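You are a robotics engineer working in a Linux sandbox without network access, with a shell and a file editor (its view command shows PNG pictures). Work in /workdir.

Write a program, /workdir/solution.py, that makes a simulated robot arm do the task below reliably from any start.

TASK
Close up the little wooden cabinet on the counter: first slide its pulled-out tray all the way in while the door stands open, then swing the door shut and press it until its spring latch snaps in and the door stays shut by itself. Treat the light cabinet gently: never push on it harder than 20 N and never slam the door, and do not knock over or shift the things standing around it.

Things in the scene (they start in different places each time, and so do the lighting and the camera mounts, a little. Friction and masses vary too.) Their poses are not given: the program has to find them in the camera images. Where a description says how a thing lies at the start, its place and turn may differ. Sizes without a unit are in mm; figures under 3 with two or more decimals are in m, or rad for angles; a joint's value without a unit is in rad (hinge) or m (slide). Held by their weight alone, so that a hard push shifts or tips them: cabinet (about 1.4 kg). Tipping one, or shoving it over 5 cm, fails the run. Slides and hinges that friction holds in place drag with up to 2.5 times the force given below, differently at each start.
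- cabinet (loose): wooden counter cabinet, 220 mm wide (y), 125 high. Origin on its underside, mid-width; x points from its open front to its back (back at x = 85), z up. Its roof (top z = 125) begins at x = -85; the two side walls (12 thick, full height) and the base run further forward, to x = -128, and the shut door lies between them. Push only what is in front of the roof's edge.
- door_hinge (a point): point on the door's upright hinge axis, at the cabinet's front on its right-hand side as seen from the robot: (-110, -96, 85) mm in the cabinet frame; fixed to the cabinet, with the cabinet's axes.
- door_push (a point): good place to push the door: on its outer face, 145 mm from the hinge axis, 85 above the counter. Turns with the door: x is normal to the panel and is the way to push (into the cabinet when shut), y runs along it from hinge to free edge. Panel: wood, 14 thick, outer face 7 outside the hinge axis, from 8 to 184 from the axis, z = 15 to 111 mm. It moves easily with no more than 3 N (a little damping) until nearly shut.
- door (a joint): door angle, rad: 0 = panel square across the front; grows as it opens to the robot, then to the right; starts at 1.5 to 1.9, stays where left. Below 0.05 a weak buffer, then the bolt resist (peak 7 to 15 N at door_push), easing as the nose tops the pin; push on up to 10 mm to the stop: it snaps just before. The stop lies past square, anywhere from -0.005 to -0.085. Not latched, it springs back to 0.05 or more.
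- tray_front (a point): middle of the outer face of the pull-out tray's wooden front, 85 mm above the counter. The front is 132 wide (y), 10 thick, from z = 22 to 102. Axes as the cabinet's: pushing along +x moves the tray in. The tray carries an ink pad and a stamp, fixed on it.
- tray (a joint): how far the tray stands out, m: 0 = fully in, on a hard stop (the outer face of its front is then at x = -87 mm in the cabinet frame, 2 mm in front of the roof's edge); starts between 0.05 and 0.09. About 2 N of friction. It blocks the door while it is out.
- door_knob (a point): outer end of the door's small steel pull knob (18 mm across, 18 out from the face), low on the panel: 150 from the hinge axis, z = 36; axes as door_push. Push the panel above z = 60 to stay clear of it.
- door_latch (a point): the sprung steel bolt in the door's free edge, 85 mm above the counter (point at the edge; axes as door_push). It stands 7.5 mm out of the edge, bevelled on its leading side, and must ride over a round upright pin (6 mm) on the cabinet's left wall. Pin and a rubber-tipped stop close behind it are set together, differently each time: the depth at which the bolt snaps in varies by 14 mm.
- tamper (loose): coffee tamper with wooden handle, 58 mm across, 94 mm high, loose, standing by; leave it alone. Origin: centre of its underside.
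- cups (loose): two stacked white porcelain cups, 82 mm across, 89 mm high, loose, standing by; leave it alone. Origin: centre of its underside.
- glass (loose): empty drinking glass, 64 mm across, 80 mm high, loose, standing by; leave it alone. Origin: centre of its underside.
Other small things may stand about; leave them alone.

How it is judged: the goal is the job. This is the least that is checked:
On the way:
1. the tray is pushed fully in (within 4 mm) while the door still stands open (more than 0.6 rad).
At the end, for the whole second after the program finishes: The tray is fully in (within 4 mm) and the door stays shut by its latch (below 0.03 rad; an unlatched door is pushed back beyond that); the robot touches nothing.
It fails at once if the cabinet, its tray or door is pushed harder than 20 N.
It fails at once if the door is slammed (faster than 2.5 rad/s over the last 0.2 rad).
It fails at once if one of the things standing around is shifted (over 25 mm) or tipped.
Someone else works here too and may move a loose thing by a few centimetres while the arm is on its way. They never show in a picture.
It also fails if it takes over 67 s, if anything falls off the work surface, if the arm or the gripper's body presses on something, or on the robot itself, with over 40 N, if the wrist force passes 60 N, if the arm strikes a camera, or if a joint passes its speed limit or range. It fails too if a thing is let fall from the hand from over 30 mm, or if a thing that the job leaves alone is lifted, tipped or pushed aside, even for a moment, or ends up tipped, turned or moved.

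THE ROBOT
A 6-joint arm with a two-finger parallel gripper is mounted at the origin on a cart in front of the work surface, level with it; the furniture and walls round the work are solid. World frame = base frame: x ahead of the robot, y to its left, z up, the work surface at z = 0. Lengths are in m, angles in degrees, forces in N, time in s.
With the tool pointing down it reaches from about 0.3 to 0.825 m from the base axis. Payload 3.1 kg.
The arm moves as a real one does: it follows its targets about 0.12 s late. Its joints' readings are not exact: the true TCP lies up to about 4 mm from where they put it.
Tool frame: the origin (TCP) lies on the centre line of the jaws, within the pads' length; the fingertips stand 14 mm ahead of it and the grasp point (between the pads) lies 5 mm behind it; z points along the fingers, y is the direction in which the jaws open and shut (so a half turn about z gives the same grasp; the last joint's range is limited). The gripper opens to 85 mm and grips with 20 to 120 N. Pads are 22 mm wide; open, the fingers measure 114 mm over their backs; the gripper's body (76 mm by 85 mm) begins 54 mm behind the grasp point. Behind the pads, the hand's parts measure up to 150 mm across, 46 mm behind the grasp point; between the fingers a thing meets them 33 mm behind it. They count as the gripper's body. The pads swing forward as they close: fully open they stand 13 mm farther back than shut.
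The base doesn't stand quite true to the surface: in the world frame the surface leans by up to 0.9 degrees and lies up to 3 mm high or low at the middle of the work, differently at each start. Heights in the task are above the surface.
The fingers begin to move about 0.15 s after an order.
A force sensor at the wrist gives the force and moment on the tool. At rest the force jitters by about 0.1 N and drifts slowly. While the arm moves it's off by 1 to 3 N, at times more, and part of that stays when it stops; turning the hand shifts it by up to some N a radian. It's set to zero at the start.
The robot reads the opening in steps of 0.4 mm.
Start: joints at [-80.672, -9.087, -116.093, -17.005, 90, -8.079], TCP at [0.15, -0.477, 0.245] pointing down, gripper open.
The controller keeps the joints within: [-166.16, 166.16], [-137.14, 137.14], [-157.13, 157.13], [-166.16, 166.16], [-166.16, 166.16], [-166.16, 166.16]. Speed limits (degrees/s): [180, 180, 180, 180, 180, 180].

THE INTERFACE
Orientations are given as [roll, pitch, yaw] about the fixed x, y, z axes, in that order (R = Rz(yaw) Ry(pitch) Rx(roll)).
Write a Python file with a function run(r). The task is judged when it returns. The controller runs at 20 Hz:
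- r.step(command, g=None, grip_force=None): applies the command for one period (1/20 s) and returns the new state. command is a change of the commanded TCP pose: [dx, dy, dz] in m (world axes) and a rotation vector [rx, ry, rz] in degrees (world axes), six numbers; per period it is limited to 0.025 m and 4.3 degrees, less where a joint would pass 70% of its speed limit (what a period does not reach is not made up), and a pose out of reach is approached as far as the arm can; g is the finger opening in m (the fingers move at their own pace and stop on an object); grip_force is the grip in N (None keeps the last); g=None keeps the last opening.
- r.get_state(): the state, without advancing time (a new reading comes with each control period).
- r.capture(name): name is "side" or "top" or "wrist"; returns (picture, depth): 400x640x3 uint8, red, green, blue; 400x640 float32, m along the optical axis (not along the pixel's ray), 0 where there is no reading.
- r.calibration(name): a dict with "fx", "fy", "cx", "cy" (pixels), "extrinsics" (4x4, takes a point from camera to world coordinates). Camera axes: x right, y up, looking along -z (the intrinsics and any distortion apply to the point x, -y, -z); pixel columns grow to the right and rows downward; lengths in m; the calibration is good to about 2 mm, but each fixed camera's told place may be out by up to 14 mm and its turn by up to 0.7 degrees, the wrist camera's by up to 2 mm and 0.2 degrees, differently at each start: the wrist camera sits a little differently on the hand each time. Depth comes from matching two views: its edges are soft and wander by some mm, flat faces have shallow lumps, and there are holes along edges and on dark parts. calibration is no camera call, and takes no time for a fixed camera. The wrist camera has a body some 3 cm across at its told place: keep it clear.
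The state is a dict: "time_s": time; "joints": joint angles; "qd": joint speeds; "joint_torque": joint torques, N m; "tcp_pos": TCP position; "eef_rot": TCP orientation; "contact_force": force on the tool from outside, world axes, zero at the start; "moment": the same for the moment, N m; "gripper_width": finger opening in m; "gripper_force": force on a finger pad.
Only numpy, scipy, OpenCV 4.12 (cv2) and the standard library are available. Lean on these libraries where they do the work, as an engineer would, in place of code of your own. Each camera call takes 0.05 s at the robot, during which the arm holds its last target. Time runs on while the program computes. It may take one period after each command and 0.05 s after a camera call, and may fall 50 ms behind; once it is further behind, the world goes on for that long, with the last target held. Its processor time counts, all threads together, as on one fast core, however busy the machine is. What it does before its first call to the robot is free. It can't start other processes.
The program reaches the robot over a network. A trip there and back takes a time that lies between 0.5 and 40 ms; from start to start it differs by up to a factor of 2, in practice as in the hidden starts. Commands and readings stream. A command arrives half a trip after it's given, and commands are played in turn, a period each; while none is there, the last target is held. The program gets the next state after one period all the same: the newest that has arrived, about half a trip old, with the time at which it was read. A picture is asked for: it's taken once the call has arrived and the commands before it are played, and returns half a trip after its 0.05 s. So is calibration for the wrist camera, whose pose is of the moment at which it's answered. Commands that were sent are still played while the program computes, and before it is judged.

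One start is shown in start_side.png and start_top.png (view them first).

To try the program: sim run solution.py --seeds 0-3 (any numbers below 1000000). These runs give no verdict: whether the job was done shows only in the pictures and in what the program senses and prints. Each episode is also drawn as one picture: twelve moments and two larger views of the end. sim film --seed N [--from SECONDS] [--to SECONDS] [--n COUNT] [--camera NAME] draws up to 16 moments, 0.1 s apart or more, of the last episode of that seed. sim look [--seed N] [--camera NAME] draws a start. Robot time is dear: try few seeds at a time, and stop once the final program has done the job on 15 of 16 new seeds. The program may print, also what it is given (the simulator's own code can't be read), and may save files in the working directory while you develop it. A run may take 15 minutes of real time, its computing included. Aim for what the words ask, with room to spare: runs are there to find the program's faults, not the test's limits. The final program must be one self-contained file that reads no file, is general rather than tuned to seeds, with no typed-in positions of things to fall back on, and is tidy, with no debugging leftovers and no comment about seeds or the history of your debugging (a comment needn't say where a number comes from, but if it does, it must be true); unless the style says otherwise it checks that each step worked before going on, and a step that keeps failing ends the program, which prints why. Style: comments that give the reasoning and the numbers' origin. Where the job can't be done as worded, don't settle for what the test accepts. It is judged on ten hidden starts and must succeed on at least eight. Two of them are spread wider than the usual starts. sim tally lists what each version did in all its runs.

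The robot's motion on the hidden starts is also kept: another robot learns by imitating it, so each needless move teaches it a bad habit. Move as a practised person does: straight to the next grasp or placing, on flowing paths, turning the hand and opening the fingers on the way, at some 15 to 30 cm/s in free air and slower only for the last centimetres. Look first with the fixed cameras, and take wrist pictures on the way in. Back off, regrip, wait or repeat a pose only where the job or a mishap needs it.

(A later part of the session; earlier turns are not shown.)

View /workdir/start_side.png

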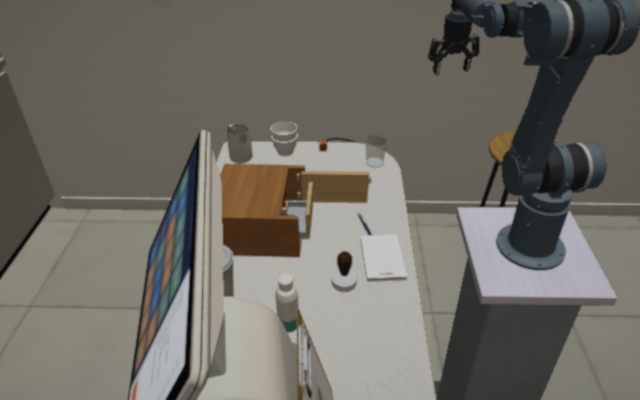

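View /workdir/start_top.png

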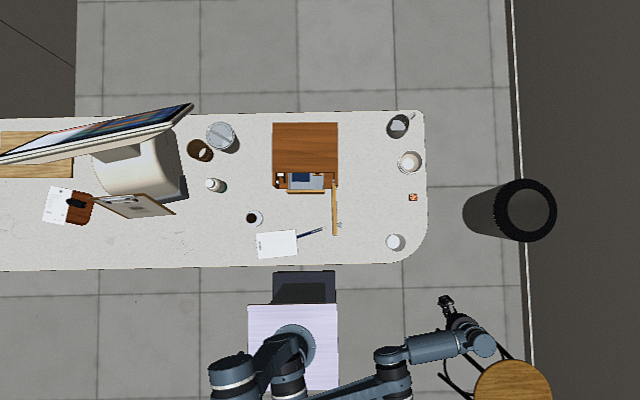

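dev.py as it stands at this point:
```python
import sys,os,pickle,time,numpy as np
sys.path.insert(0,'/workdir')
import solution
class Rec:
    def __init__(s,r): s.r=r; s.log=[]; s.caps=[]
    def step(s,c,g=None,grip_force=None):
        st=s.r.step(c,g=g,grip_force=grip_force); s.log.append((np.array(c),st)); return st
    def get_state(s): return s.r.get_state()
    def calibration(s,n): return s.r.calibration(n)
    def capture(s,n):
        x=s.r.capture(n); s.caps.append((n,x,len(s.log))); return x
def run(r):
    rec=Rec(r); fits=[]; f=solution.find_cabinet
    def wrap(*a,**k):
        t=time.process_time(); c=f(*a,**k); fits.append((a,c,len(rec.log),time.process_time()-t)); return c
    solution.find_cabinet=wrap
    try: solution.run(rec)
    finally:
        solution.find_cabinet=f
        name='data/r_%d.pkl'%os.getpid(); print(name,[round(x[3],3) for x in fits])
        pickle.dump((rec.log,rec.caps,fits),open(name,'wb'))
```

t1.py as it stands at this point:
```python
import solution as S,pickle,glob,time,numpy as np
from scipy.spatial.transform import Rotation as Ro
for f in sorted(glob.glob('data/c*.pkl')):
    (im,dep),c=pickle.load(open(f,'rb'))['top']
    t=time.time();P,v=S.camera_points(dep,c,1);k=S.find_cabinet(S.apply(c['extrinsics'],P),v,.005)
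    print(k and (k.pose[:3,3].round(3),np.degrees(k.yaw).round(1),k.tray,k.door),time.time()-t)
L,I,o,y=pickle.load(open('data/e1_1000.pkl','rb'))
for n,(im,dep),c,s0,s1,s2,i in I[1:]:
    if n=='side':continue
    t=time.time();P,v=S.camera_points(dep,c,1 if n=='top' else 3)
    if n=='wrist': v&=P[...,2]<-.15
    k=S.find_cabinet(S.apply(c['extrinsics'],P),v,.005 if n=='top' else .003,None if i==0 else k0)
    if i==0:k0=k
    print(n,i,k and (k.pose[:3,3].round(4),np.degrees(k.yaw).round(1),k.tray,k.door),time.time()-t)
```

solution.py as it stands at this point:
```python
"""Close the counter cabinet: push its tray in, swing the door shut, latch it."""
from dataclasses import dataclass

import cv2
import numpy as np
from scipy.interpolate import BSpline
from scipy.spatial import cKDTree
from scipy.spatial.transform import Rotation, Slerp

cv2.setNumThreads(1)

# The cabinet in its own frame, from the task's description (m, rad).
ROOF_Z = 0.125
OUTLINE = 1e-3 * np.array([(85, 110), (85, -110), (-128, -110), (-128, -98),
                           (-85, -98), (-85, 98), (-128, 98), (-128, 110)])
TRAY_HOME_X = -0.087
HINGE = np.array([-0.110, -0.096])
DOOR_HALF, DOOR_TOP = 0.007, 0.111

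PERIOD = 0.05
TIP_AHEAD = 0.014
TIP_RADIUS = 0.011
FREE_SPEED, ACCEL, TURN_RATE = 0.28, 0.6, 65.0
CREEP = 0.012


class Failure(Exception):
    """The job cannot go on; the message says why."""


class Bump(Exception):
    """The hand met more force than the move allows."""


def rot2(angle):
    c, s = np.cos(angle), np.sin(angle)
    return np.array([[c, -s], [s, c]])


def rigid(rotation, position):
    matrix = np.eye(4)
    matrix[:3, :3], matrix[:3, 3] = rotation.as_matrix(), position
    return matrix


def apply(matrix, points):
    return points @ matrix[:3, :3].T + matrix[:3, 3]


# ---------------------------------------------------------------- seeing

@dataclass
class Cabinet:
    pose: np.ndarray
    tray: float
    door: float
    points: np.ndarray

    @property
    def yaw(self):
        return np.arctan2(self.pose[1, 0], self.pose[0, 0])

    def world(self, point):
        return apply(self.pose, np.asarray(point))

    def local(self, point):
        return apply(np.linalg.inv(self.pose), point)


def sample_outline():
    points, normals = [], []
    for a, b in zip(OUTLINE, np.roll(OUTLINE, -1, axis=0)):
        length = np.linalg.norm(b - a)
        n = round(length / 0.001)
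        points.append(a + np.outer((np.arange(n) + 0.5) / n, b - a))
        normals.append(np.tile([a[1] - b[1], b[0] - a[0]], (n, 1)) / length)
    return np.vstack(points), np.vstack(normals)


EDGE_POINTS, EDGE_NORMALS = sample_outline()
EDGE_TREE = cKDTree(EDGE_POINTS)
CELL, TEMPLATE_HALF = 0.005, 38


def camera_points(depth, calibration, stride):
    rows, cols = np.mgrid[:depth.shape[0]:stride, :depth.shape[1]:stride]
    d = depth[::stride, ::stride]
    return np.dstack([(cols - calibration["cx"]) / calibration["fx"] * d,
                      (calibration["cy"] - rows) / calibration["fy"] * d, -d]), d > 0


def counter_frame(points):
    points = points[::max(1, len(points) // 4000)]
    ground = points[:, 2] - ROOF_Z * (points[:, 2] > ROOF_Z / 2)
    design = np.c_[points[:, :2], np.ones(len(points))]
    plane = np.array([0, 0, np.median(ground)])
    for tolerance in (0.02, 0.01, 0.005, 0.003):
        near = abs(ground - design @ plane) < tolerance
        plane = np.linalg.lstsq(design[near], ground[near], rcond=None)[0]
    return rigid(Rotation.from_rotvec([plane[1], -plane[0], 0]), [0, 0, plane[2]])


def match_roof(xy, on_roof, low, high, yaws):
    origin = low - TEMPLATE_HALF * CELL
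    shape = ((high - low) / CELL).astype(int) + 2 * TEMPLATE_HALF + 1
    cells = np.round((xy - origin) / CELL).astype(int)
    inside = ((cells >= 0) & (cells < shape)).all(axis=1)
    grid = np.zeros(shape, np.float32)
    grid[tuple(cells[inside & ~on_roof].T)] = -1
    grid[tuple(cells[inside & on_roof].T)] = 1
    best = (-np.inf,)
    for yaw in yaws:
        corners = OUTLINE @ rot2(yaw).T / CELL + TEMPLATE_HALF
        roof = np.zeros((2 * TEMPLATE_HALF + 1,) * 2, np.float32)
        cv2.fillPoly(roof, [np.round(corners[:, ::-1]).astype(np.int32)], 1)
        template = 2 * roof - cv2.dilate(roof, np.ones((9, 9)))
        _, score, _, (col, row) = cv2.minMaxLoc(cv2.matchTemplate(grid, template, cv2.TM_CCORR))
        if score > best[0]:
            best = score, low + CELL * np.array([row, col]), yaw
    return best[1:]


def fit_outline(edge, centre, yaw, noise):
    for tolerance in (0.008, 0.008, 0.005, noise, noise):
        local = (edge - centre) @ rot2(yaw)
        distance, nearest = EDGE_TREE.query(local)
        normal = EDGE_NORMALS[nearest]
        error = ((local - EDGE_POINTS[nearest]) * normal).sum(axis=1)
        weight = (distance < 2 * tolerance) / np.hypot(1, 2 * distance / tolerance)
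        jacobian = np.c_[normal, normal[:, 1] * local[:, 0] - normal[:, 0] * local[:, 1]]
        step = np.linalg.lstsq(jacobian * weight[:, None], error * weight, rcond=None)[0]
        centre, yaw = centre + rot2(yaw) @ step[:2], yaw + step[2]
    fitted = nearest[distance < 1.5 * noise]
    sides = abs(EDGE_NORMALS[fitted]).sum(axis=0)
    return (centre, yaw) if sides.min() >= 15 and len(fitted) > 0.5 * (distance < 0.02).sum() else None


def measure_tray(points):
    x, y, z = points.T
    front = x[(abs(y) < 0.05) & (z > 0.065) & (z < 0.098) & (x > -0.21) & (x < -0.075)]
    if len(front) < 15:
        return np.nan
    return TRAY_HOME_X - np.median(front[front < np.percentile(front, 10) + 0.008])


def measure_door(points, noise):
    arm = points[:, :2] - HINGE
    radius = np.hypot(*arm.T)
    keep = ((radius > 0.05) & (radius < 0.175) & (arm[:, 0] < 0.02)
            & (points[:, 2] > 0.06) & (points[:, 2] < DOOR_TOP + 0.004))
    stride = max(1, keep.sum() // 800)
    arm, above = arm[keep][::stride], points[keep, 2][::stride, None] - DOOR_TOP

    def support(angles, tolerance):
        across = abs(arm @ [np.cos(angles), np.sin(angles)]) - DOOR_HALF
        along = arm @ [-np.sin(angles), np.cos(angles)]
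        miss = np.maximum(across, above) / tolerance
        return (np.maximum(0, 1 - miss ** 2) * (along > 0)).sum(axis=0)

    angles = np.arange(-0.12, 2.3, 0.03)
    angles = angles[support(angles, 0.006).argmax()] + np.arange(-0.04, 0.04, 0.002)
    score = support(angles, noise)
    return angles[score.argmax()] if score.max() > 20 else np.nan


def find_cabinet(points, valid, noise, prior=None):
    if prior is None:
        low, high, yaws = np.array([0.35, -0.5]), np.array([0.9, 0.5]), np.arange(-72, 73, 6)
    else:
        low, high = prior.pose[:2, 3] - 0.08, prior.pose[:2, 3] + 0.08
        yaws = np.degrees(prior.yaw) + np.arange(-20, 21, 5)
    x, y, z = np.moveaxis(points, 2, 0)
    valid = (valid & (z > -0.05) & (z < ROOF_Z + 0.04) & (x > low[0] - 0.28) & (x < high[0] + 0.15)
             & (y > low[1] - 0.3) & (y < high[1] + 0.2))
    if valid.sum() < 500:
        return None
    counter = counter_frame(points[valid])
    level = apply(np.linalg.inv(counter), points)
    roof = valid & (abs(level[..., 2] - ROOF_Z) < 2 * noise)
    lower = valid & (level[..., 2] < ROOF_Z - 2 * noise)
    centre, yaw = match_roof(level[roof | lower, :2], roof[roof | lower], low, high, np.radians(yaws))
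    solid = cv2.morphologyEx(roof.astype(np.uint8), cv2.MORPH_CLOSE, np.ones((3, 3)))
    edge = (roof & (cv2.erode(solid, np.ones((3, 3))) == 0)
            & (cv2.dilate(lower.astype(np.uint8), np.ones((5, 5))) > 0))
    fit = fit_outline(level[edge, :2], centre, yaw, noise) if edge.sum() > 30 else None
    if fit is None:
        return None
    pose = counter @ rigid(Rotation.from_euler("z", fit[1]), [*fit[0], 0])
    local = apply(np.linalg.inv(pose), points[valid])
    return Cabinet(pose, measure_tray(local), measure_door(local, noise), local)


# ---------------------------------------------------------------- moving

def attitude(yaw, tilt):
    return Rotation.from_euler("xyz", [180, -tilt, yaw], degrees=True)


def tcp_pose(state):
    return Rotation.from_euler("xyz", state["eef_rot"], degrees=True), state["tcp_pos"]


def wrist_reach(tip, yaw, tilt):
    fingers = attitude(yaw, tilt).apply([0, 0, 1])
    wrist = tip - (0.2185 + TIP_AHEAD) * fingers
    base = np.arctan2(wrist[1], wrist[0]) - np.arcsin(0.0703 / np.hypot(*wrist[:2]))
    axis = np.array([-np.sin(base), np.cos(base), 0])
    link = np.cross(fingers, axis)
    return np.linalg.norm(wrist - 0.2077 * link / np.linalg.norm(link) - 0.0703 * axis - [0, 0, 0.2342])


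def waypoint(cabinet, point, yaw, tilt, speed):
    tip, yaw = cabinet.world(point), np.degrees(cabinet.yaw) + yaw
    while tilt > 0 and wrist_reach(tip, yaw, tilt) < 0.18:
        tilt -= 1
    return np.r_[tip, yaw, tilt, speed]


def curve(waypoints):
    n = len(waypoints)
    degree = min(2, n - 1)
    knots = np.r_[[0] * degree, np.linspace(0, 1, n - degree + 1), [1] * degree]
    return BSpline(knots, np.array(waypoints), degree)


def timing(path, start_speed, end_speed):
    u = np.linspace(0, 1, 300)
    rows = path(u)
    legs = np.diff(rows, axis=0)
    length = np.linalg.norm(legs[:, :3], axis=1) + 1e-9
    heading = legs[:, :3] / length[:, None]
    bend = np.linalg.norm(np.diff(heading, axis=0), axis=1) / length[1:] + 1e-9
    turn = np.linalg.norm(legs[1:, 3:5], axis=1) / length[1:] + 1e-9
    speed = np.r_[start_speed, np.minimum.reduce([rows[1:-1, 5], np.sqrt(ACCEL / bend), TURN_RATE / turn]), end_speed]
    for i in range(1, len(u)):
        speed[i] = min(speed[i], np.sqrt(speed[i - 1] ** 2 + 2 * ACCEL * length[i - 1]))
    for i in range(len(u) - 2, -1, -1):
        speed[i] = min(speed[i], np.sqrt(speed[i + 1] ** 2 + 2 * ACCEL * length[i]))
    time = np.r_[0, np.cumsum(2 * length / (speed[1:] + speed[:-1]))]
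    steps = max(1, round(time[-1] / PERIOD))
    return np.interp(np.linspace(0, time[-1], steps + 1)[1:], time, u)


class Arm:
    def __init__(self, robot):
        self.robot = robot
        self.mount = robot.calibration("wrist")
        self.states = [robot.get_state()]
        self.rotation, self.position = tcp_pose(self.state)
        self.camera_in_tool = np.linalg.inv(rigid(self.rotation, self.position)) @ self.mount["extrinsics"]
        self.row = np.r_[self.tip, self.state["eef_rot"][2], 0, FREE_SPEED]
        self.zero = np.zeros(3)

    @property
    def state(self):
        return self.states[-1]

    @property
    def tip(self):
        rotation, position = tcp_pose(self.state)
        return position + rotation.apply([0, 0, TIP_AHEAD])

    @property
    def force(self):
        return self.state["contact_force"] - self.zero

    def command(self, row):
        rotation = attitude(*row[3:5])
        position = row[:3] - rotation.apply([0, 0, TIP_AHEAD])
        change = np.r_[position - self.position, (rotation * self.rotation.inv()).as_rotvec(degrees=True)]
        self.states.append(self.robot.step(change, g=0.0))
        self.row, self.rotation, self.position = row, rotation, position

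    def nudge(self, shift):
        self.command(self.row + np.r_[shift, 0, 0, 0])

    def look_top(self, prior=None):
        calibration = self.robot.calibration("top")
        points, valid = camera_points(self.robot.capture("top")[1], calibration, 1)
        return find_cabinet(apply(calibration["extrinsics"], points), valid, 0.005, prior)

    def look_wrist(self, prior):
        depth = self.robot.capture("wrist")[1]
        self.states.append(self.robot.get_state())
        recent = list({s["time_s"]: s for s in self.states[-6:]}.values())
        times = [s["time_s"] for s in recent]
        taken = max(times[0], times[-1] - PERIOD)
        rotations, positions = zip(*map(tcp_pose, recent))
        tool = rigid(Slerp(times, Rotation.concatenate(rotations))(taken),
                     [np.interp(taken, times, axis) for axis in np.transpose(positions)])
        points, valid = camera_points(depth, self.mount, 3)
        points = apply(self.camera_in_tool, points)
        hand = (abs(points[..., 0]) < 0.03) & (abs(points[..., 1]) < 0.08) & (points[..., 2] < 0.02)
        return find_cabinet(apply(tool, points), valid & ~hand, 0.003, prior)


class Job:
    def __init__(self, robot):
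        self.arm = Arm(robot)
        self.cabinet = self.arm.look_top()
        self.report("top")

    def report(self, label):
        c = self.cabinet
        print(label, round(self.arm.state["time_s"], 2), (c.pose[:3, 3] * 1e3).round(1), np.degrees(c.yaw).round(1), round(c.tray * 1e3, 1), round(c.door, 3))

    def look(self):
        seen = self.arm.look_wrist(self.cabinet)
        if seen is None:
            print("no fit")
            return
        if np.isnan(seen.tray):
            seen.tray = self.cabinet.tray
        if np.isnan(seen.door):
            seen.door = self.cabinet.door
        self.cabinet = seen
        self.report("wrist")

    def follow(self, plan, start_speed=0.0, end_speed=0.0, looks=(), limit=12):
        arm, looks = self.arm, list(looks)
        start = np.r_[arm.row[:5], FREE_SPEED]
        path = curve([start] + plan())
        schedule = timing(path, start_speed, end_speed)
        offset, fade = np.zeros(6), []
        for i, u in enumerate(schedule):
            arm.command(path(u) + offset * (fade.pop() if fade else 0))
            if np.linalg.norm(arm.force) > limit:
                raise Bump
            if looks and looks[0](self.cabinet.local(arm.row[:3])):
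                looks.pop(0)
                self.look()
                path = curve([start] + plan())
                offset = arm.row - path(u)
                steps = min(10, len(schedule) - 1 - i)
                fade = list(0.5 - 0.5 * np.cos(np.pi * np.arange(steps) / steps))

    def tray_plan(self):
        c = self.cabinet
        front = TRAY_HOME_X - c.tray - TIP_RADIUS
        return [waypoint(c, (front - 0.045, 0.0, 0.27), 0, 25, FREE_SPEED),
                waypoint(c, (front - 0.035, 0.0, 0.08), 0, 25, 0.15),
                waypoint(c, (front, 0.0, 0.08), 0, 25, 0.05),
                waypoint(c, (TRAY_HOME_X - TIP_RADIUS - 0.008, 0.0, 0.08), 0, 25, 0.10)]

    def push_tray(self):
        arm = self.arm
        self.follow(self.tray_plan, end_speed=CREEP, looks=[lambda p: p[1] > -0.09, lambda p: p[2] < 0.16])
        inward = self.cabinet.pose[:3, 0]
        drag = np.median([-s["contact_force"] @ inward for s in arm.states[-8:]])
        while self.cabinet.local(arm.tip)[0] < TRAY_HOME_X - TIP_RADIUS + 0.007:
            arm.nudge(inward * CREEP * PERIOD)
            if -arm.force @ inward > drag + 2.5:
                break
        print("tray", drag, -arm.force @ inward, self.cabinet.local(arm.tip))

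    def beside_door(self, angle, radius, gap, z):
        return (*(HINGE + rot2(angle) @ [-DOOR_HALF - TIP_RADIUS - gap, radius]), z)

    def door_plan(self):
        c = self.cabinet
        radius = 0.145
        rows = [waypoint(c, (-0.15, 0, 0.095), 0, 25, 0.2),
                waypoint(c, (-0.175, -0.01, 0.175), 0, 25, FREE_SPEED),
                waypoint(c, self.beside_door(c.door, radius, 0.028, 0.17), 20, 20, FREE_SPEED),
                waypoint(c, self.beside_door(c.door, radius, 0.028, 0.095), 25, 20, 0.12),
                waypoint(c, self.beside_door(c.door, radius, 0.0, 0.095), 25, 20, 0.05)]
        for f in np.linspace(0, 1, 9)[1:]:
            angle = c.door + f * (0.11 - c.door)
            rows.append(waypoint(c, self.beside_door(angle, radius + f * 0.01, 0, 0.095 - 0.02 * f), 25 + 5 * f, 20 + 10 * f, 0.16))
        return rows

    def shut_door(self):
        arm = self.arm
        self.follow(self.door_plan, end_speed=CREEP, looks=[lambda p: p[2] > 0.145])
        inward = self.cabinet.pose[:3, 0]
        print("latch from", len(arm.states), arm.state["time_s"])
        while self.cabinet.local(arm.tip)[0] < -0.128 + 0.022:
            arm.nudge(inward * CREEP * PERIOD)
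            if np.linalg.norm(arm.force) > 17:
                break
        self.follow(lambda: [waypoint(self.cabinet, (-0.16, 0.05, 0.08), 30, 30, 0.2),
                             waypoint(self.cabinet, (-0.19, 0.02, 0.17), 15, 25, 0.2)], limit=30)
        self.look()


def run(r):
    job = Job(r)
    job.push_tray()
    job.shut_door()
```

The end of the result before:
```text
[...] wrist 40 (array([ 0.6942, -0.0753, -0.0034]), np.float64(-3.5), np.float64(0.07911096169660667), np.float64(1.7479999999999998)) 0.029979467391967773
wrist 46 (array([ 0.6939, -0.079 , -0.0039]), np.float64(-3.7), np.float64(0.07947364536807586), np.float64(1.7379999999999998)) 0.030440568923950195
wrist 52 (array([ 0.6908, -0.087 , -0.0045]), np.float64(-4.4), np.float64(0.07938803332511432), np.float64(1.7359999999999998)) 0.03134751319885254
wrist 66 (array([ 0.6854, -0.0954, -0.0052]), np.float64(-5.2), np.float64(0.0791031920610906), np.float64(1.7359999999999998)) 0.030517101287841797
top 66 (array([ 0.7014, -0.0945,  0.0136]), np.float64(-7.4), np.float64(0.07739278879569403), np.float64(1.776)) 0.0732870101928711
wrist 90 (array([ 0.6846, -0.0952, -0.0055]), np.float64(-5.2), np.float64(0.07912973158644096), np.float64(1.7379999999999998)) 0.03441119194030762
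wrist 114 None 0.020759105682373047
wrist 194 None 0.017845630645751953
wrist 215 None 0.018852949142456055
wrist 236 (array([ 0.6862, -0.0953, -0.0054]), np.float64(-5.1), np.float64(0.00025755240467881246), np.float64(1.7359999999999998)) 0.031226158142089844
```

```bash
cd /workdir; cat > t2.py <<'E'
import solution as S,pickle,glob,time,numpy as np,cv2
ims=[]
f0=S.fit_outline
for f in sorted(glob.glob('data/c*.pkl')):
    (im,dep),c=pickle.load(open(f,'rb'))['top']
    def w(e,c_,y,n):
        r=f0(e,c_,y,n); global E; E=(e-r[0])@S.rot2(r[1]); print(np.degrees(y),c_,r); return r
    S.fit_outline=w
    P,v=S.camera_points(dep,c,1);k=S.find_cabinet(S.apply(c['extrinsics'],P),v,.005)
    g=np.zeros((640,500,3),'u1'); Q=k.points
    for pts,col in((Q[(Q[:,2]>.07)&(Q[:,2]<.115)],(255,160,0)),(S.EDGE_POINTS,(0,255,0)),(E,(0,0,255))):
        for p in pts: cv2.circle(g,(int(220-p[1]*1400),int(170-p[0]*1400)),1,col,-1)
    ims.append(g)
cv2.imwrite('a.png',np.vstack([np.hstack(ims[:3]),np.hstack(ims[3:])]))
E
python3 t2.py
```

View /workdir/a.png

```text
-6.000000000000001 [ 0.705 -0.085] (array([ 0.70605946, -0.08242323]), np.float64(-0.08827216462117575))
18.0 [ 0.635 -0.135] (array([ 0.63366756, -0.13536862]), np.float64(0.3469717733530794))
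-12.000000000000002 [ 0.705 -0.19 ] (array([ 0.7060236, -0.1873398]), np.float64(-0.16928792076212223))
29.999999999999996 [ 0.7  -0.02] (array([ 0.69718393, -0.01543898]), np.float64(0.5394980672333114))
12.000000000000002 [ 0.725 -0.015] (array([ 0.72717969, -0.01660505]), np.float64(0.21377760141599714))
-6.000000000000001 [ 0.725 -0.075] (array([ 0.7279176 , -0.07382969]), np.float64(-0.10397835560349336))
```

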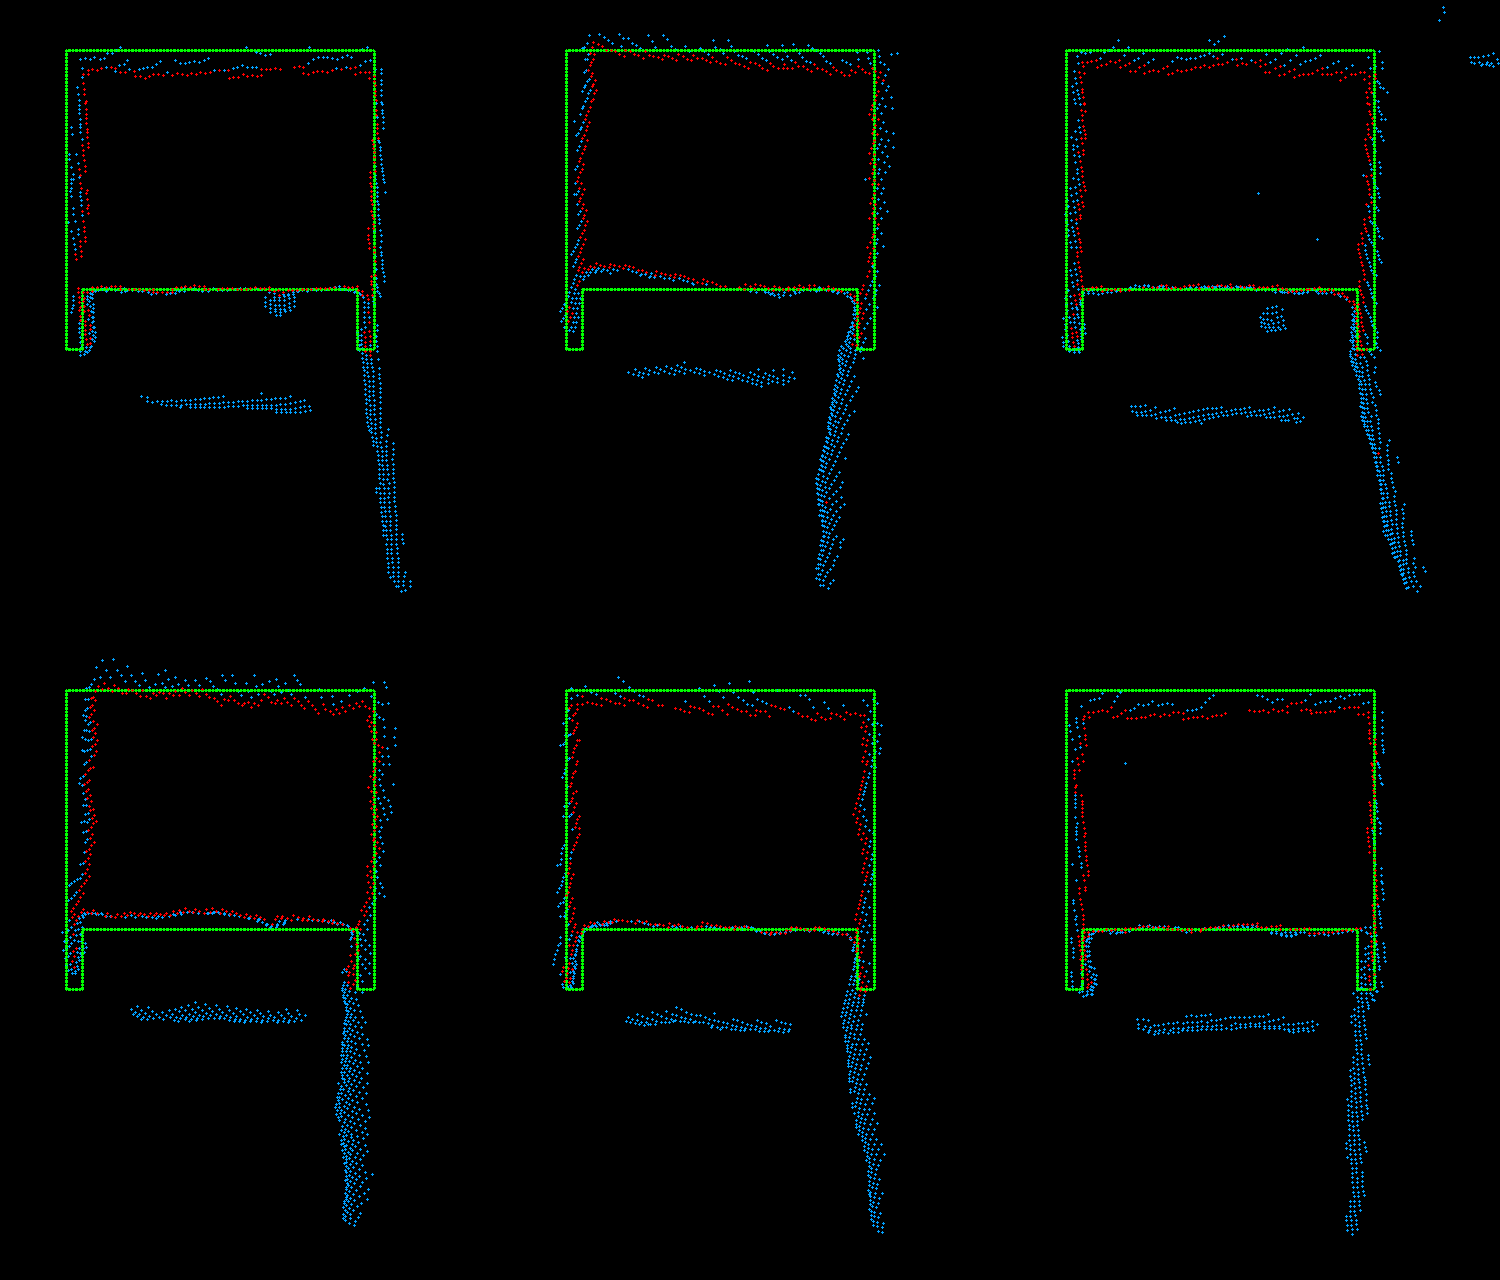

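```bash
cd /workdir; python3 - <<'E'
s=open('solution.py').read()
s=s.replace('''def fit_outline(edge, centre, yaw, noise):
    for tolerance in (0.008, 0.008, 0.005, noise, noise):''','''def fit_rectangle(xy, roof, lower, centre, yaw):
    slab = cv2.morphologyEx(roof, cv2.MORPH_CLOSE, np.ones((3, 3)))
    slab = cv2.morphologyEx(slab, cv2.MORPH_OPEN, cv2.getStructuringElement(cv2.MORPH_ELLIPSE, (11, 11)))
    local = (xy[slab & roof > 0] - centre) @ rot2(yaw)
    local = local[(abs(local) < [0.11, 0.135]).all(axis=1)]
    if len(local) < 500:
        return None
    middle, size, turn = cv2.minAreaRect(local.astype(np.float32))
    if abs(np.sort(size) - [0.17, 0.22]).max() > 0.03:
        return None
    return centre + rot2(yaw) @ middle, yaw + np.radians((turn + 45) % 90 - 45)


def fit_outline(xy, roof, lower, centre, yaw):
    inner = cv2.erode(cv2.morphologyEx(roof, cv2.MORPH_CLOSE, np.ones((3, 3))), np.ones((3, 3)))
    edge = xy[(roof > inner) & (cv2.dilate(lower, np.ones((5, 5))) > 0)]
    if len(edge) < 60:
        return None
    for tolerance in (0.008, 0.008, 0.005, 0.003, 0.003):''')
s=s.replace("distance < 1.5 * noise","distance < 0.0045")
a=s.index("    solid = cv2.morph");b=s.index("    if fit is None")
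s=s[:a]+"    fit = refine(level[..., :2], roof.astype(np.uint8), lower.astype(np.uint8), centre, yaw)\n"+s[b:]
s=s.replace("valid, noise, prior=None","valid, noise, refine, prior=None").replace("valid, 0.005, prior","valid, 0.005, fit_rectangle, prior").replace("0.003, prior","0.003, fit_outline, prior")
open('solution.py','w').write(s)
s=open('t1.py').read()
s=s.replace("v,.005)","v,.005,S.fit_rectangle)").replace("else .003,","else .003,S.fit_rectangle if n=='top' else S.fit_outline,")
open('t1.py','w').write(s)
E
python3 t1.py; sim run dev.py --seeds 2-3
cat > lg.py <<'E'
import sys,pickle,numpy as np,solution as S
np.set_printoptions(precision=1,suppress=True,linewidth=200)
log,caps,fits=pickle.load(open(sys.argv[1],'rb'))
c=[f[1] for f in fits[:-1] if f[1]][-1]
a,b=int(sys.argv[2]),int(sys.argv[3]); k=int(sys.argv[4]) if len(sys.argv)>4 else 1
pp=None
for i,(cmd,s) in enumerate(log):
    R,p=S.tcp_pose(s);tip=c.local(p+R.apply([0,0,.014]))
    if a<=i<b and i%k==0: print(i,'%.2f'%s['time_s'],tip*1e3,'v%.0f'%(np.linalg.norm(cmd[:3])*2e4),s['contact_force']@c.pose[:3,:3],s['joints'].round(0) if k>1 else '')
E
```

```text
(array([ 0.699, -0.087,  0.014]), np.float64(-4.8), np.float64(0.07389221851680386), np.float64(1.7399999999999998)) 0.14144587516784668
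(array([ 0.634, -0.143,  0.007]), np.float64(15.1), np.float64(0.057776703317111267), np.float64(1.5359999999999998)) 0.09947609901428223
(array([ 0.701, -0.19 ,  0.007]), np.float64(-10.4), np.float64(0.08392044475562974), np.float64(1.7959999999999998)) 0.09575796127319336
(array([ 0.703, -0.022, -0.004]), np.float64(28.0), np.float64(0.06325196075545184), np.float64(1.5999999999999999)) 0.08104395866394043
(array([ 0.722, -0.017, -0.015]), np.float64(9.7), np.float64(0.0608612478242094), np.float64(1.762)) 0.08315539360046387
(array([ 0.721, -0.077, -0.008]), np.float64(-5.5), np.float64(0.061728367760234354), np.float64(1.564)) 0.08460807800292969
top 0 (array([ 0.6971, -0.087 ,  0.0137]), np.float64(-4.7), np.float64(0.07267098271563008), np.float64(1.7299999999999998)) 0.13319826126098633
wrist 40 (array([ 0.6943, -0.0728, -0.0034]), np.float64(-3.5), np.float64(0.07908233635259163), np.float64(1.768)) 0.034126996994018555
wrist 46 (array([ 0.6939, -0.079 , -0.004 ]), np.float64(-3.7), np.float64(0.07946273550558178), np.float64(1.7399999999999998)) 0.033032894134521484
wrist 52 (array([ 0.6907, -0.087 , -0.0045]), np.float64(-4.4), np.float64(0.07938059675826156), np.float64(1.7359999999999998)) 0.035854339599609375
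wrist 66 (array([ 0.6853, -0.0969, -0.0052]), np.float64(-5.4), np.float64(0.07910950963930438), np.float64(1.7339999999999998)) 0.03473615646362305
top 66 (array([ 0.6969, -0.0873,  0.0138]), np.float64(-4.9), np.float64(0.0718948798455595), np.float64(1.7479999999999998)) 0.0754082202911377
wrist 90 (array([ 0.6846, -0.0952, -0.0055]), np.float64(-5.2), np.float64(0.07912917955369639), np.float64(1.7379999999999998)) 0.03615164756774902
wrist 114 None 0.022869110107421875
wrist 194 None 0.020771026611328125
wrist 215 None 0.022626638412475586
wrist 236 (array([ 0.6862, -0.0954, -0.0054]), np.float64(-5.2), np.float64(0.00025020778075410255), np.float64(1.7379999999999998)) 0.03835487365722656
seed 2: stopped at 5.56 s: the program stopped with an error, or used up its computing time (5.56 s)
  peaks (forces smoothed over 0.04 s; joint_speed as a share of its limit): {'wrist_N': 12.06, 'joint_speed': 0.35}
  printed:
    Traceback (most recent call last):
      File "/workdir/dev.py", line 17, in run
        try: solution.run(rec)
             ~~~~~~~~~~~~^^^^^
      File "/workdir/solution.py", line 403, in run
        job.shut_door()
        ~~~~~~~~~~~~~^^
      File "/workdir/solution.py", line 388, in shut_door
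        self.follow(self.door_plan, end_speed=CREEP, looks=[lambda p: p[2] > 0.145])
        ~~~~~~~~~~~^^^^^^^^^^^^^^^^^^^^^^^^^^^^^^^^^^^^^^^^^^^^^^^^^^^^^^^^^^^^^^^^^
      File "/workdir/solution.py", line 342, in follow
        raise Bump
    solution.Bump
    top 0.01 [697.4 -87.8  13.9] -4.6 73.2 1.726
    wrist 1.88 [684.4 -93.6  -6.1] -5.0 79.6 1.74
    wrist 2.65 [684.8 -95.1  -5.6] -5.2 79.3 1.738
    tray 4.098081657298594 11.774089070662352 [-0.09428708 -0.00207449  0.08158549]
    data/r_1159.pkl [0.068, 0.027, 0.028]
seed 3: stopped at 5.08 s: the program stopped with an error, or used up its computing time (5.08 s)
  peaks (forces smoothed over 0.04 s; joint_speed as a share of its limit): {'wrist_N': 12.09, 'joint_speed': 0.35}
  printed:
    Traceback (most recent call last):
      File "/workdir/dev.py", line 17, in run
        try: solution.run(rec)
             ~~~~~~~~~~~~^^^^^
      File "/workdir/solution.py", line 403, in run
        job.shut_door()
        ~~~~~~~~~~~~~^^
      File "/workdir/solution.py", line 388, in shut_door
        self.follow(self.door_plan, end_speed=CREEP, looks=[lambda p: p[2] > 0.145])
        ~~~~~~~~~~~^^^^^^^^^^^^^^^^^^^^^^^^^^^^^^^^^^^^^^^^^^^^^^^^^^^^^^^^^^^^^^^^^
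      File "/workdir/solution.py", line 342, in follow
        raise Bump
    solution.Bump
    top 0.01 [ 635.2 -143.4    6.9] 15.7 60.4 1.51
    no fit
    wrist 2.22 [ 636.4 -132.3   -6.1] 14.7 67.9 1.54
    tray 3.931380471416594 8.361392772054097 [-0.09535097 -0.00402266  0.08540492]
    data/r_1160.pkl [0.076, 0.02, 0.032]
seed 2 drawn, picture: /workdir/pics/film_9_2.png
seed 3 drawn, picture: /workdir/pics/film_9_3.png
2 run
```

```bash
cd /workdir; python3 lg.py data/r_1159.pkl 0 80 3;python3 lg.py data/r_1159.pkl 80 200; python3 lg.py data/r_1160.pkl 0 80 3; python3 lg.py data/r_1160.pkl 80 200
```

```text
0 0.12 [-499.3 -424.8  236.6] v58 [-0. -0. -0.] [ -81.   -9. -116.  -17.   90.   -8.]
3 0.27 [-498.6 -425.5  242.3] v78 [ 0.1 -1.1  1.1] [ -80.  -10. -117.  -17.   90.   -8.]
6 0.42 [-494.4 -415.6  241.2] v195 [-0.8 -0.7 -2.2] [ -80.  -11. -118.  -18.   90.   -9.]
9 0.57 [-479.2 -393.9  243.5] v278 [0.2 1.1 0. ] [ -77.  -15. -121.  -19.   90.  -10.]
12 0.72 [-457.3 -362.9  247.3] v280 [1.1 0.3 1.5] [ -74.  -19. -125.  -20.   90.  -11.]
15 0.87 [-433.5 -328.8  250.8] v278 [ 1.4 -0.8  0.4] [ -69.  -24. -129.  -21.   91.  -12.]
18 1.02 [-409.7 -294.6  253.8] v276 [ 0.3 -0.   1. ] [ -65.  -28. -132.  -22.   91.  -13.]
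21 1.17 [-386.  -260.5  256.1] v274 [-0.6 -0.7  0.2] [ -60.  -31. -134.  -23.   92.  -13.]
24 1.32 [-362.4 -226.6  257.7] v272 [-0.4 -2.2 -0.9] [ -55.  -33. -137.  -25.   92.  -14.]
27 1.47 [-338.8 -192.9  258.6] v268 [ 0.6  0.7 -1.9] [ -49.  -35. -138.  -28.   93.  -14.]
30 1.62 [-315.7 -159.6  259. ] v264 [ 0.7  0.2 -1.4] [ -44.  -35. -140.  -31.   93.  -14.]
33 1.77 [-292.2 -126.3  259. ] v260 [ 1.1 -1.4 -0.7] [ -39.  -34. -141.  -35.   94.  -13.]
36 1.98 [-264.9  -85.5  255. ] v241 [-3.7 -4.7 -0.3] [ -32.  -31. -142.  -42.   94.  -13.]
39 2.13 [-249.5  -62.1  247.1] v236 [ 0.1  0.9 -0.2] [ -29.  -28. -143.  -47.   95.  -13.]
42 2.28 [-234.5  -31.8  229.9] v205 [ 2.   0.2 -0.1] [ -25.  -23. -145.  -56.   96.  -14.]
45 2.43 [-224.3  -11.6  207.7] v141 [-0.9  0.7  0.4] [ -22.  -17. -147.  -65.   96.  -14.]
48 2.58 [-218.2   -2.6  187.2] v191 [-0.1  1.   0.7] [ -21.  -11. -148.  -72.   96.  -15.]
51 2.80 [-214.7   -0.9  160.3] v184 [-0.8  0.9 -0.5] [ -21.   -3. -149.  -81.   96.  -15.]
54 2.95 [-212.    -1.   133.6] v160 [-0.1 -0.4  0.8] [ -21.    5. -149.  -89.   96.  -15.]
57 3.10 [-210.1   -0.1  106.4] v126 [-0.1  0.6 -0.7] [ -21.   13. -149.  -97.   96.  -14.]
60 3.25 [-203.    -0.1   88.6] v66 [-0.8 -0.1 -0.6] [ -20.   19. -147. -101.   96.  -14.]
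63 3.40 [-192.2   -0.5   84.3] v85 [-0.3  0.  -0.1] [ -20.   21. -145. -102.   96.  -14.]
66 3.55 [-178.6   -1.8   84.5] v81 [0.4 0.6 0. ] [ -20.   23. -143. -101.   96.  -13.]
69 3.70 [-166.5   -2.3   83.7] v81 [-4.1  0.5  4.4] [ -19.   24. -141. -100.   96.  -13.]
72 3.85 [-154.3   -2.5   83. ] v85 [-5.1  1.2  5.4] [ -19.   25. -139.  -98.   96.  -12.]
75 4.00 [-141.7   -2.7   82.6] v91 [-4.1  2.2  4.1] [ -19.   26. -136.  -97.   96.  -12.]
78 4.15 [-128.2   -2.7   82.4] v101 [-5.6  1.3  4.6] [ -18.   27. -134.  -96.   96.  -12.]
80 4.25 [-118.6   -2.8   82.3] v63 [-4.1  1.5  4.4] 
81 4.30 [-114.1   -2.8   82.3] v30 [-3.5  1.6  3.8] 
82 4.35 [-110.4   -2.8   82.4] v12 [-4.   1.1  3.3] 
83 4.40 [-108.1   -2.8   82.4] v12 [-4.   0.9  3.5] 
84 4.45 [-106.7   -2.8   82.3] v12 [-3.8  1.5  3.7] 
85 4.50 [-105.8   -2.8   82.2] v12 [-4.4  1.7  4.2] 
86 4.55 [-105.1   -2.9   82.2] v12 [-4.   1.5  3.7] 
87 4.60 [-104.4   -2.9   82.2] v12 [-3.9  1.5  4. ] 
88 4.65 [-103.8   -2.9   82.2] v12 [-3.9  1.4  4. ] 
89 4.70 [-103.2   -2.9   82.2] v12 [-4.   1.4  4.1] 
90 4.75 [-102.6   -2.9   82.2] v12 [-3.8  1.8  3.7] 
91 4.80 [-102.    -2.9   82.2] v12 [-3.8  2.1  3.4] 
92 4.85 [-101.4   -3.    82.2] v12 [-3.9  2.3  3.3] 
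93 4.90 [-100.8   -3.    82.2] v12 [-3.9  2.   3.4] 
94 4.95 [-100.2   -3.    82.2] v12 [-4.   2.2  3.2] 
95 5.00 [-99.6  -3.   82.2] v12 [-4.2  2.2  2.7] 
96 5.05 [-99.   -3.   82.2] v12 [-4.3  2.3  3. ] 
97 5.10 [-98.4  -3.   82.1] v12 [-3.6  2.1  2.7] 
98 5.15 [-97.8  -3.   82.1] v12 [-4.2  2.1  3. ] 
99 5.20 [-97.2  -3.1  82.1] v12 [-3.9  2.5  2.7] 
100 5.25 [-96.6  -3.1  82.2] v12 [-3.9  2.8  3.2] 
101 5.30 [-96.   -3.1  82.2] v12 [-4.1  2.8  2.7] 
102 5.35 [-95.4  -3.1  82.2] v12 [-4.   2.9  2.8] 
103 5.40 [-94.8  -3.1  82.2] v12 [-4.3  3.2  2.8] 
104 5.45 [-94.2  -3.2  82.1] v12 [-4.2  2.7  2.8] 
105 5.50 [-93.9  -3.1  82.1] v12 [-11.8   3.4   6.4] 
106 5.55 [-93.4  -3.2  82.1] v38 [-10.8   2.9   6.3] 
0 0.12 [-552.6 -187.7  221.9] v52 [-0.2 -0.1 -0.1] [ -80.   -9. -116.  -17.   90.   -8.]
3 0.28 [-551.9 -188.1  225.7] v100 [-1.   0.8 -0.4] [ -80.  -10. -117.  -18.   90.   -8.]
6 0.42 [-544.6 -183.4  228. ] v194 [-0.2  0.1 -1.1] [ -79.  -11. -119.  -19.   90.  -10.]
9 0.57 [-524.2 -171.6  231.3] v275 [-1.5  1.3  1.6] [ -77.  -14. -122.  -20.   90.  -13.]
12 0.72 [-491.  -154.3  235.4] v276 [-0.   1.9  0.2] [ -74.  -18. -125.  -22.   91.  -18.]
15 0.88 [-454.3 -135.2  239.1] v274 [ 1.6  1.4 -0. ] [ -70.  -22. -129.  -24.   93.  -23.]
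18 1.02 [-417.3 -115.8  241.6] v270 [-0.3  2.  -0.2] [ -66.  -25. -131.  -26.   95.  -28.]
21 1.24 [-372.5  -92.2  243.2] v266 [-5.  -1.4  0.6] [ -61.  -27. -134.  -28.   97.  -34.]
24 1.39 [-343.5  -77.2  242.8] v261 [-1.8  0.1  1.6] [ -58.  -28. -136.  -30.   99.  -38.]
27 1.54 [-306.7  -57.7  242.4] v255 [-1.3 -2.7 -0.9] [ -54.  -28. -137.  -33.  102.  -43.]
30 1.69 [-272.3  -39.6  237.7] v247 [2.3 0.3 2. ] [ -50.  -26. -138.  -36.  105.  -47.]
33 1.84 [-240.1  -22.9  227.5] v198 [-0.6 -3.   0.5] [ -47.  -23. -138.  -40.  108.  -51.]
36 1.99 [-216.2  -10.6  210.7] v154 [0.3 1.  0.1] [ -45.  -19. -139.  -45.  110.  -54.]
39 2.14 [-204.8   -5.3  190.2] v201 [-1.1  0.1  0.7] [ -43.  -15. -141.  -50.  111.  -56.]
42 2.37 [-200.7   -4.8  161.6] v215 [0.4 0.5 1.6] [ -43.   -9. -143.  -58.  111.  -56.]
45 2.52 [-198.3   -1.   131.9] v203 [-1.7  0.   0.3] [ -42.   -3. -145.  -66.  111.  -55.]
48 2.67 [-195.3    4.4  101.8] v143 [ 0.7  0.3 -2.8] [ -42.    4. -146.  -76.  111.  -54.]
51 2.82 [-190.4    9.4   78.8] v65 [-0.3  0.1 -0.9] [ -41.   11. -146.  -82.  111.  -53.]
54 2.97 [-181.2   11.1   72. ] v86 [-0.3 -0.6 -1.1] [ -39.   14. -145.  -84.  110.  -51.]
57 3.12 [-167.4    9.5   72.5] v83 [-1.6  0.7 -0.4] [ -38.   15. -143.  -85.  110.  -50.]
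60 3.27 [-154.8    8.6   72.2] v85 [-3.3  1.7  1.6] [ -37.   17. -141.  -85.  110.  -48.]
63 3.42 [-141.8    8.2   72.1] v92 [-3.9  2.7  2.5] [ -36.   18. -140.  -85.  109.  -47.]
66 3.57 [-128.     8.    72.2] v103 [-4.7  3.2  1.6] [ -34.   20. -138.  -85.  109.  -46.]
69 3.72 [-113.4    7.7   72.5] v32 [-2.8  1.6 -0.7] [ -33.   21. -135.  -85.  108.  -44.]
72 3.87 [-105.6    7.6   72.4] v12 [-2.9  2.4 -0.8] [ -32.   22. -134.  -85.  108.  -44.]
75 4.02 [-103.3    7.5   72.4] v12 [-2.8  1.9 -0.3] [ -32.   22. -134.  -85.  108.  -43.]
78 4.17 [-101.5    7.4   72.4] v12 [-2.9  2.5 -0.2] [ -32.   22. -134.  -85.  108.  -43.]
80 4.27 [-100.2    7.4   72.5] v12 [-2.6  2.5  0.1] 
81 4.32 [-99.6   7.4  72.4] v12 [-2.9  2.5  0.2] 
82 4.37 [-99.    7.4  72.4] v12 [-3.2  2.3  0.4] 
83 4.42 [-98.4   7.4  72.4] v12 [-3.1  2.8  0.4] 
84 4.47 [-97.9   7.4  72.4] v12 [-3.1  2.8  0.7] 
85 4.52 [-97.2   7.4  72.4] v12 [-3.3  3.   0.4] 
86 4.57 [-96.6   7.3  72.4] v12 [-3.1  2.9  0.8] 
87 4.62 [-96.1   7.3  72.4] v12 [-3.2  2.7  0.6] 
88 4.67 [-95.5   7.3  72.4] v12 [-3.   2.7  0.8] 
89 4.72 [-94.9   7.2  72.4] v12 [-3.   2.9  0.6] 
90 4.77 [-94.3   7.2  72.4] v12 [-3.4  2.8  0.5] 
91 4.82 [-93.7   7.2  72.4] v12 [-3.2  2.9  0.7] 
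92 4.87 [-93.1   7.2  72.4] v12 [-3.1  3.1  0.8] 
93 4.92 [-92.5   7.2  72.4] v12 [-3.2  2.8  0.7] 
94 4.97 [-91.9   7.2  72.4] v12 [-3.3  2.6  0.9] 
95 5.02 [-91.5   7.1  72.3] v12 [-8.3  4.7  3.8] 
96 5.07 [-91.3   7.   72.2] v39 [-10.9   5.1   6. ]
```

```bash
cd /workdir; sed -i 's/if np.linalg.norm(arm.force) > limit:/if i > 8 and np.linalg.norm(arm.force) > limit:/' solution.py; sim run dev.py --seeds 2-3
```

```text
seed 2: ran (15.49 s)
  peaks (forces smoothed over 0.04 s; joint_speed as a share of its limit): {'wrist_N': 12.68, 'joint_speed': 0.4}
  printed:
    top 0.01 [697.4 -87.8  13.9] -4.6 73.2 1.726
    wrist 1.88 [684.4 -93.6  -6.1] -5.0 79.6 1.74
    wrist 2.65 [684.8 -95.1  -5.6] -5.2 79.3 1.738
    tray 4.098081657298594 11.774089070662352 [-0.09428708 -0.00207449  0.08158549]
    wrist 6.32 [685.7 -94.4  -5.4] -5.1 0.0 1.744
    latch from 190 9.5667
    no fit
    data/r_1255.pkl [0.084, 0.032, 0.036, 0.036, 0.028]
seed 3: ran (15.01 s)
  peaks (forces smoothed over 0.04 s; joint_speed as a share of its limit): {'wrist_N': 14.01, 'joint_speed': 0.38}
  printed:
    top 0.01 [ 635.2 -143.4    6.9] 15.7 60.4 1.51
    no fit
    wrist 2.22 [ 636.4 -132.3   -6.1] 14.7 67.9 1.54
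    tray 3.931380471416594 8.361392772054097 [-0.09535097 -0.00402266  0.08540492]
    wrist 5.78 [ 636.9 -131.7   -5.3] 14.9 -0.1 1.546
    latch from 174 8.7833
    no fit
    data/r_1254.pkl [0.08, 0.016, 0.036, 0.024, 0.028]
seed 2 drawn, picture: /workdir/pics/film_11_2.png
seed 3 drawn, picture: /workdir/pics/film_11_3.png
2 run
```

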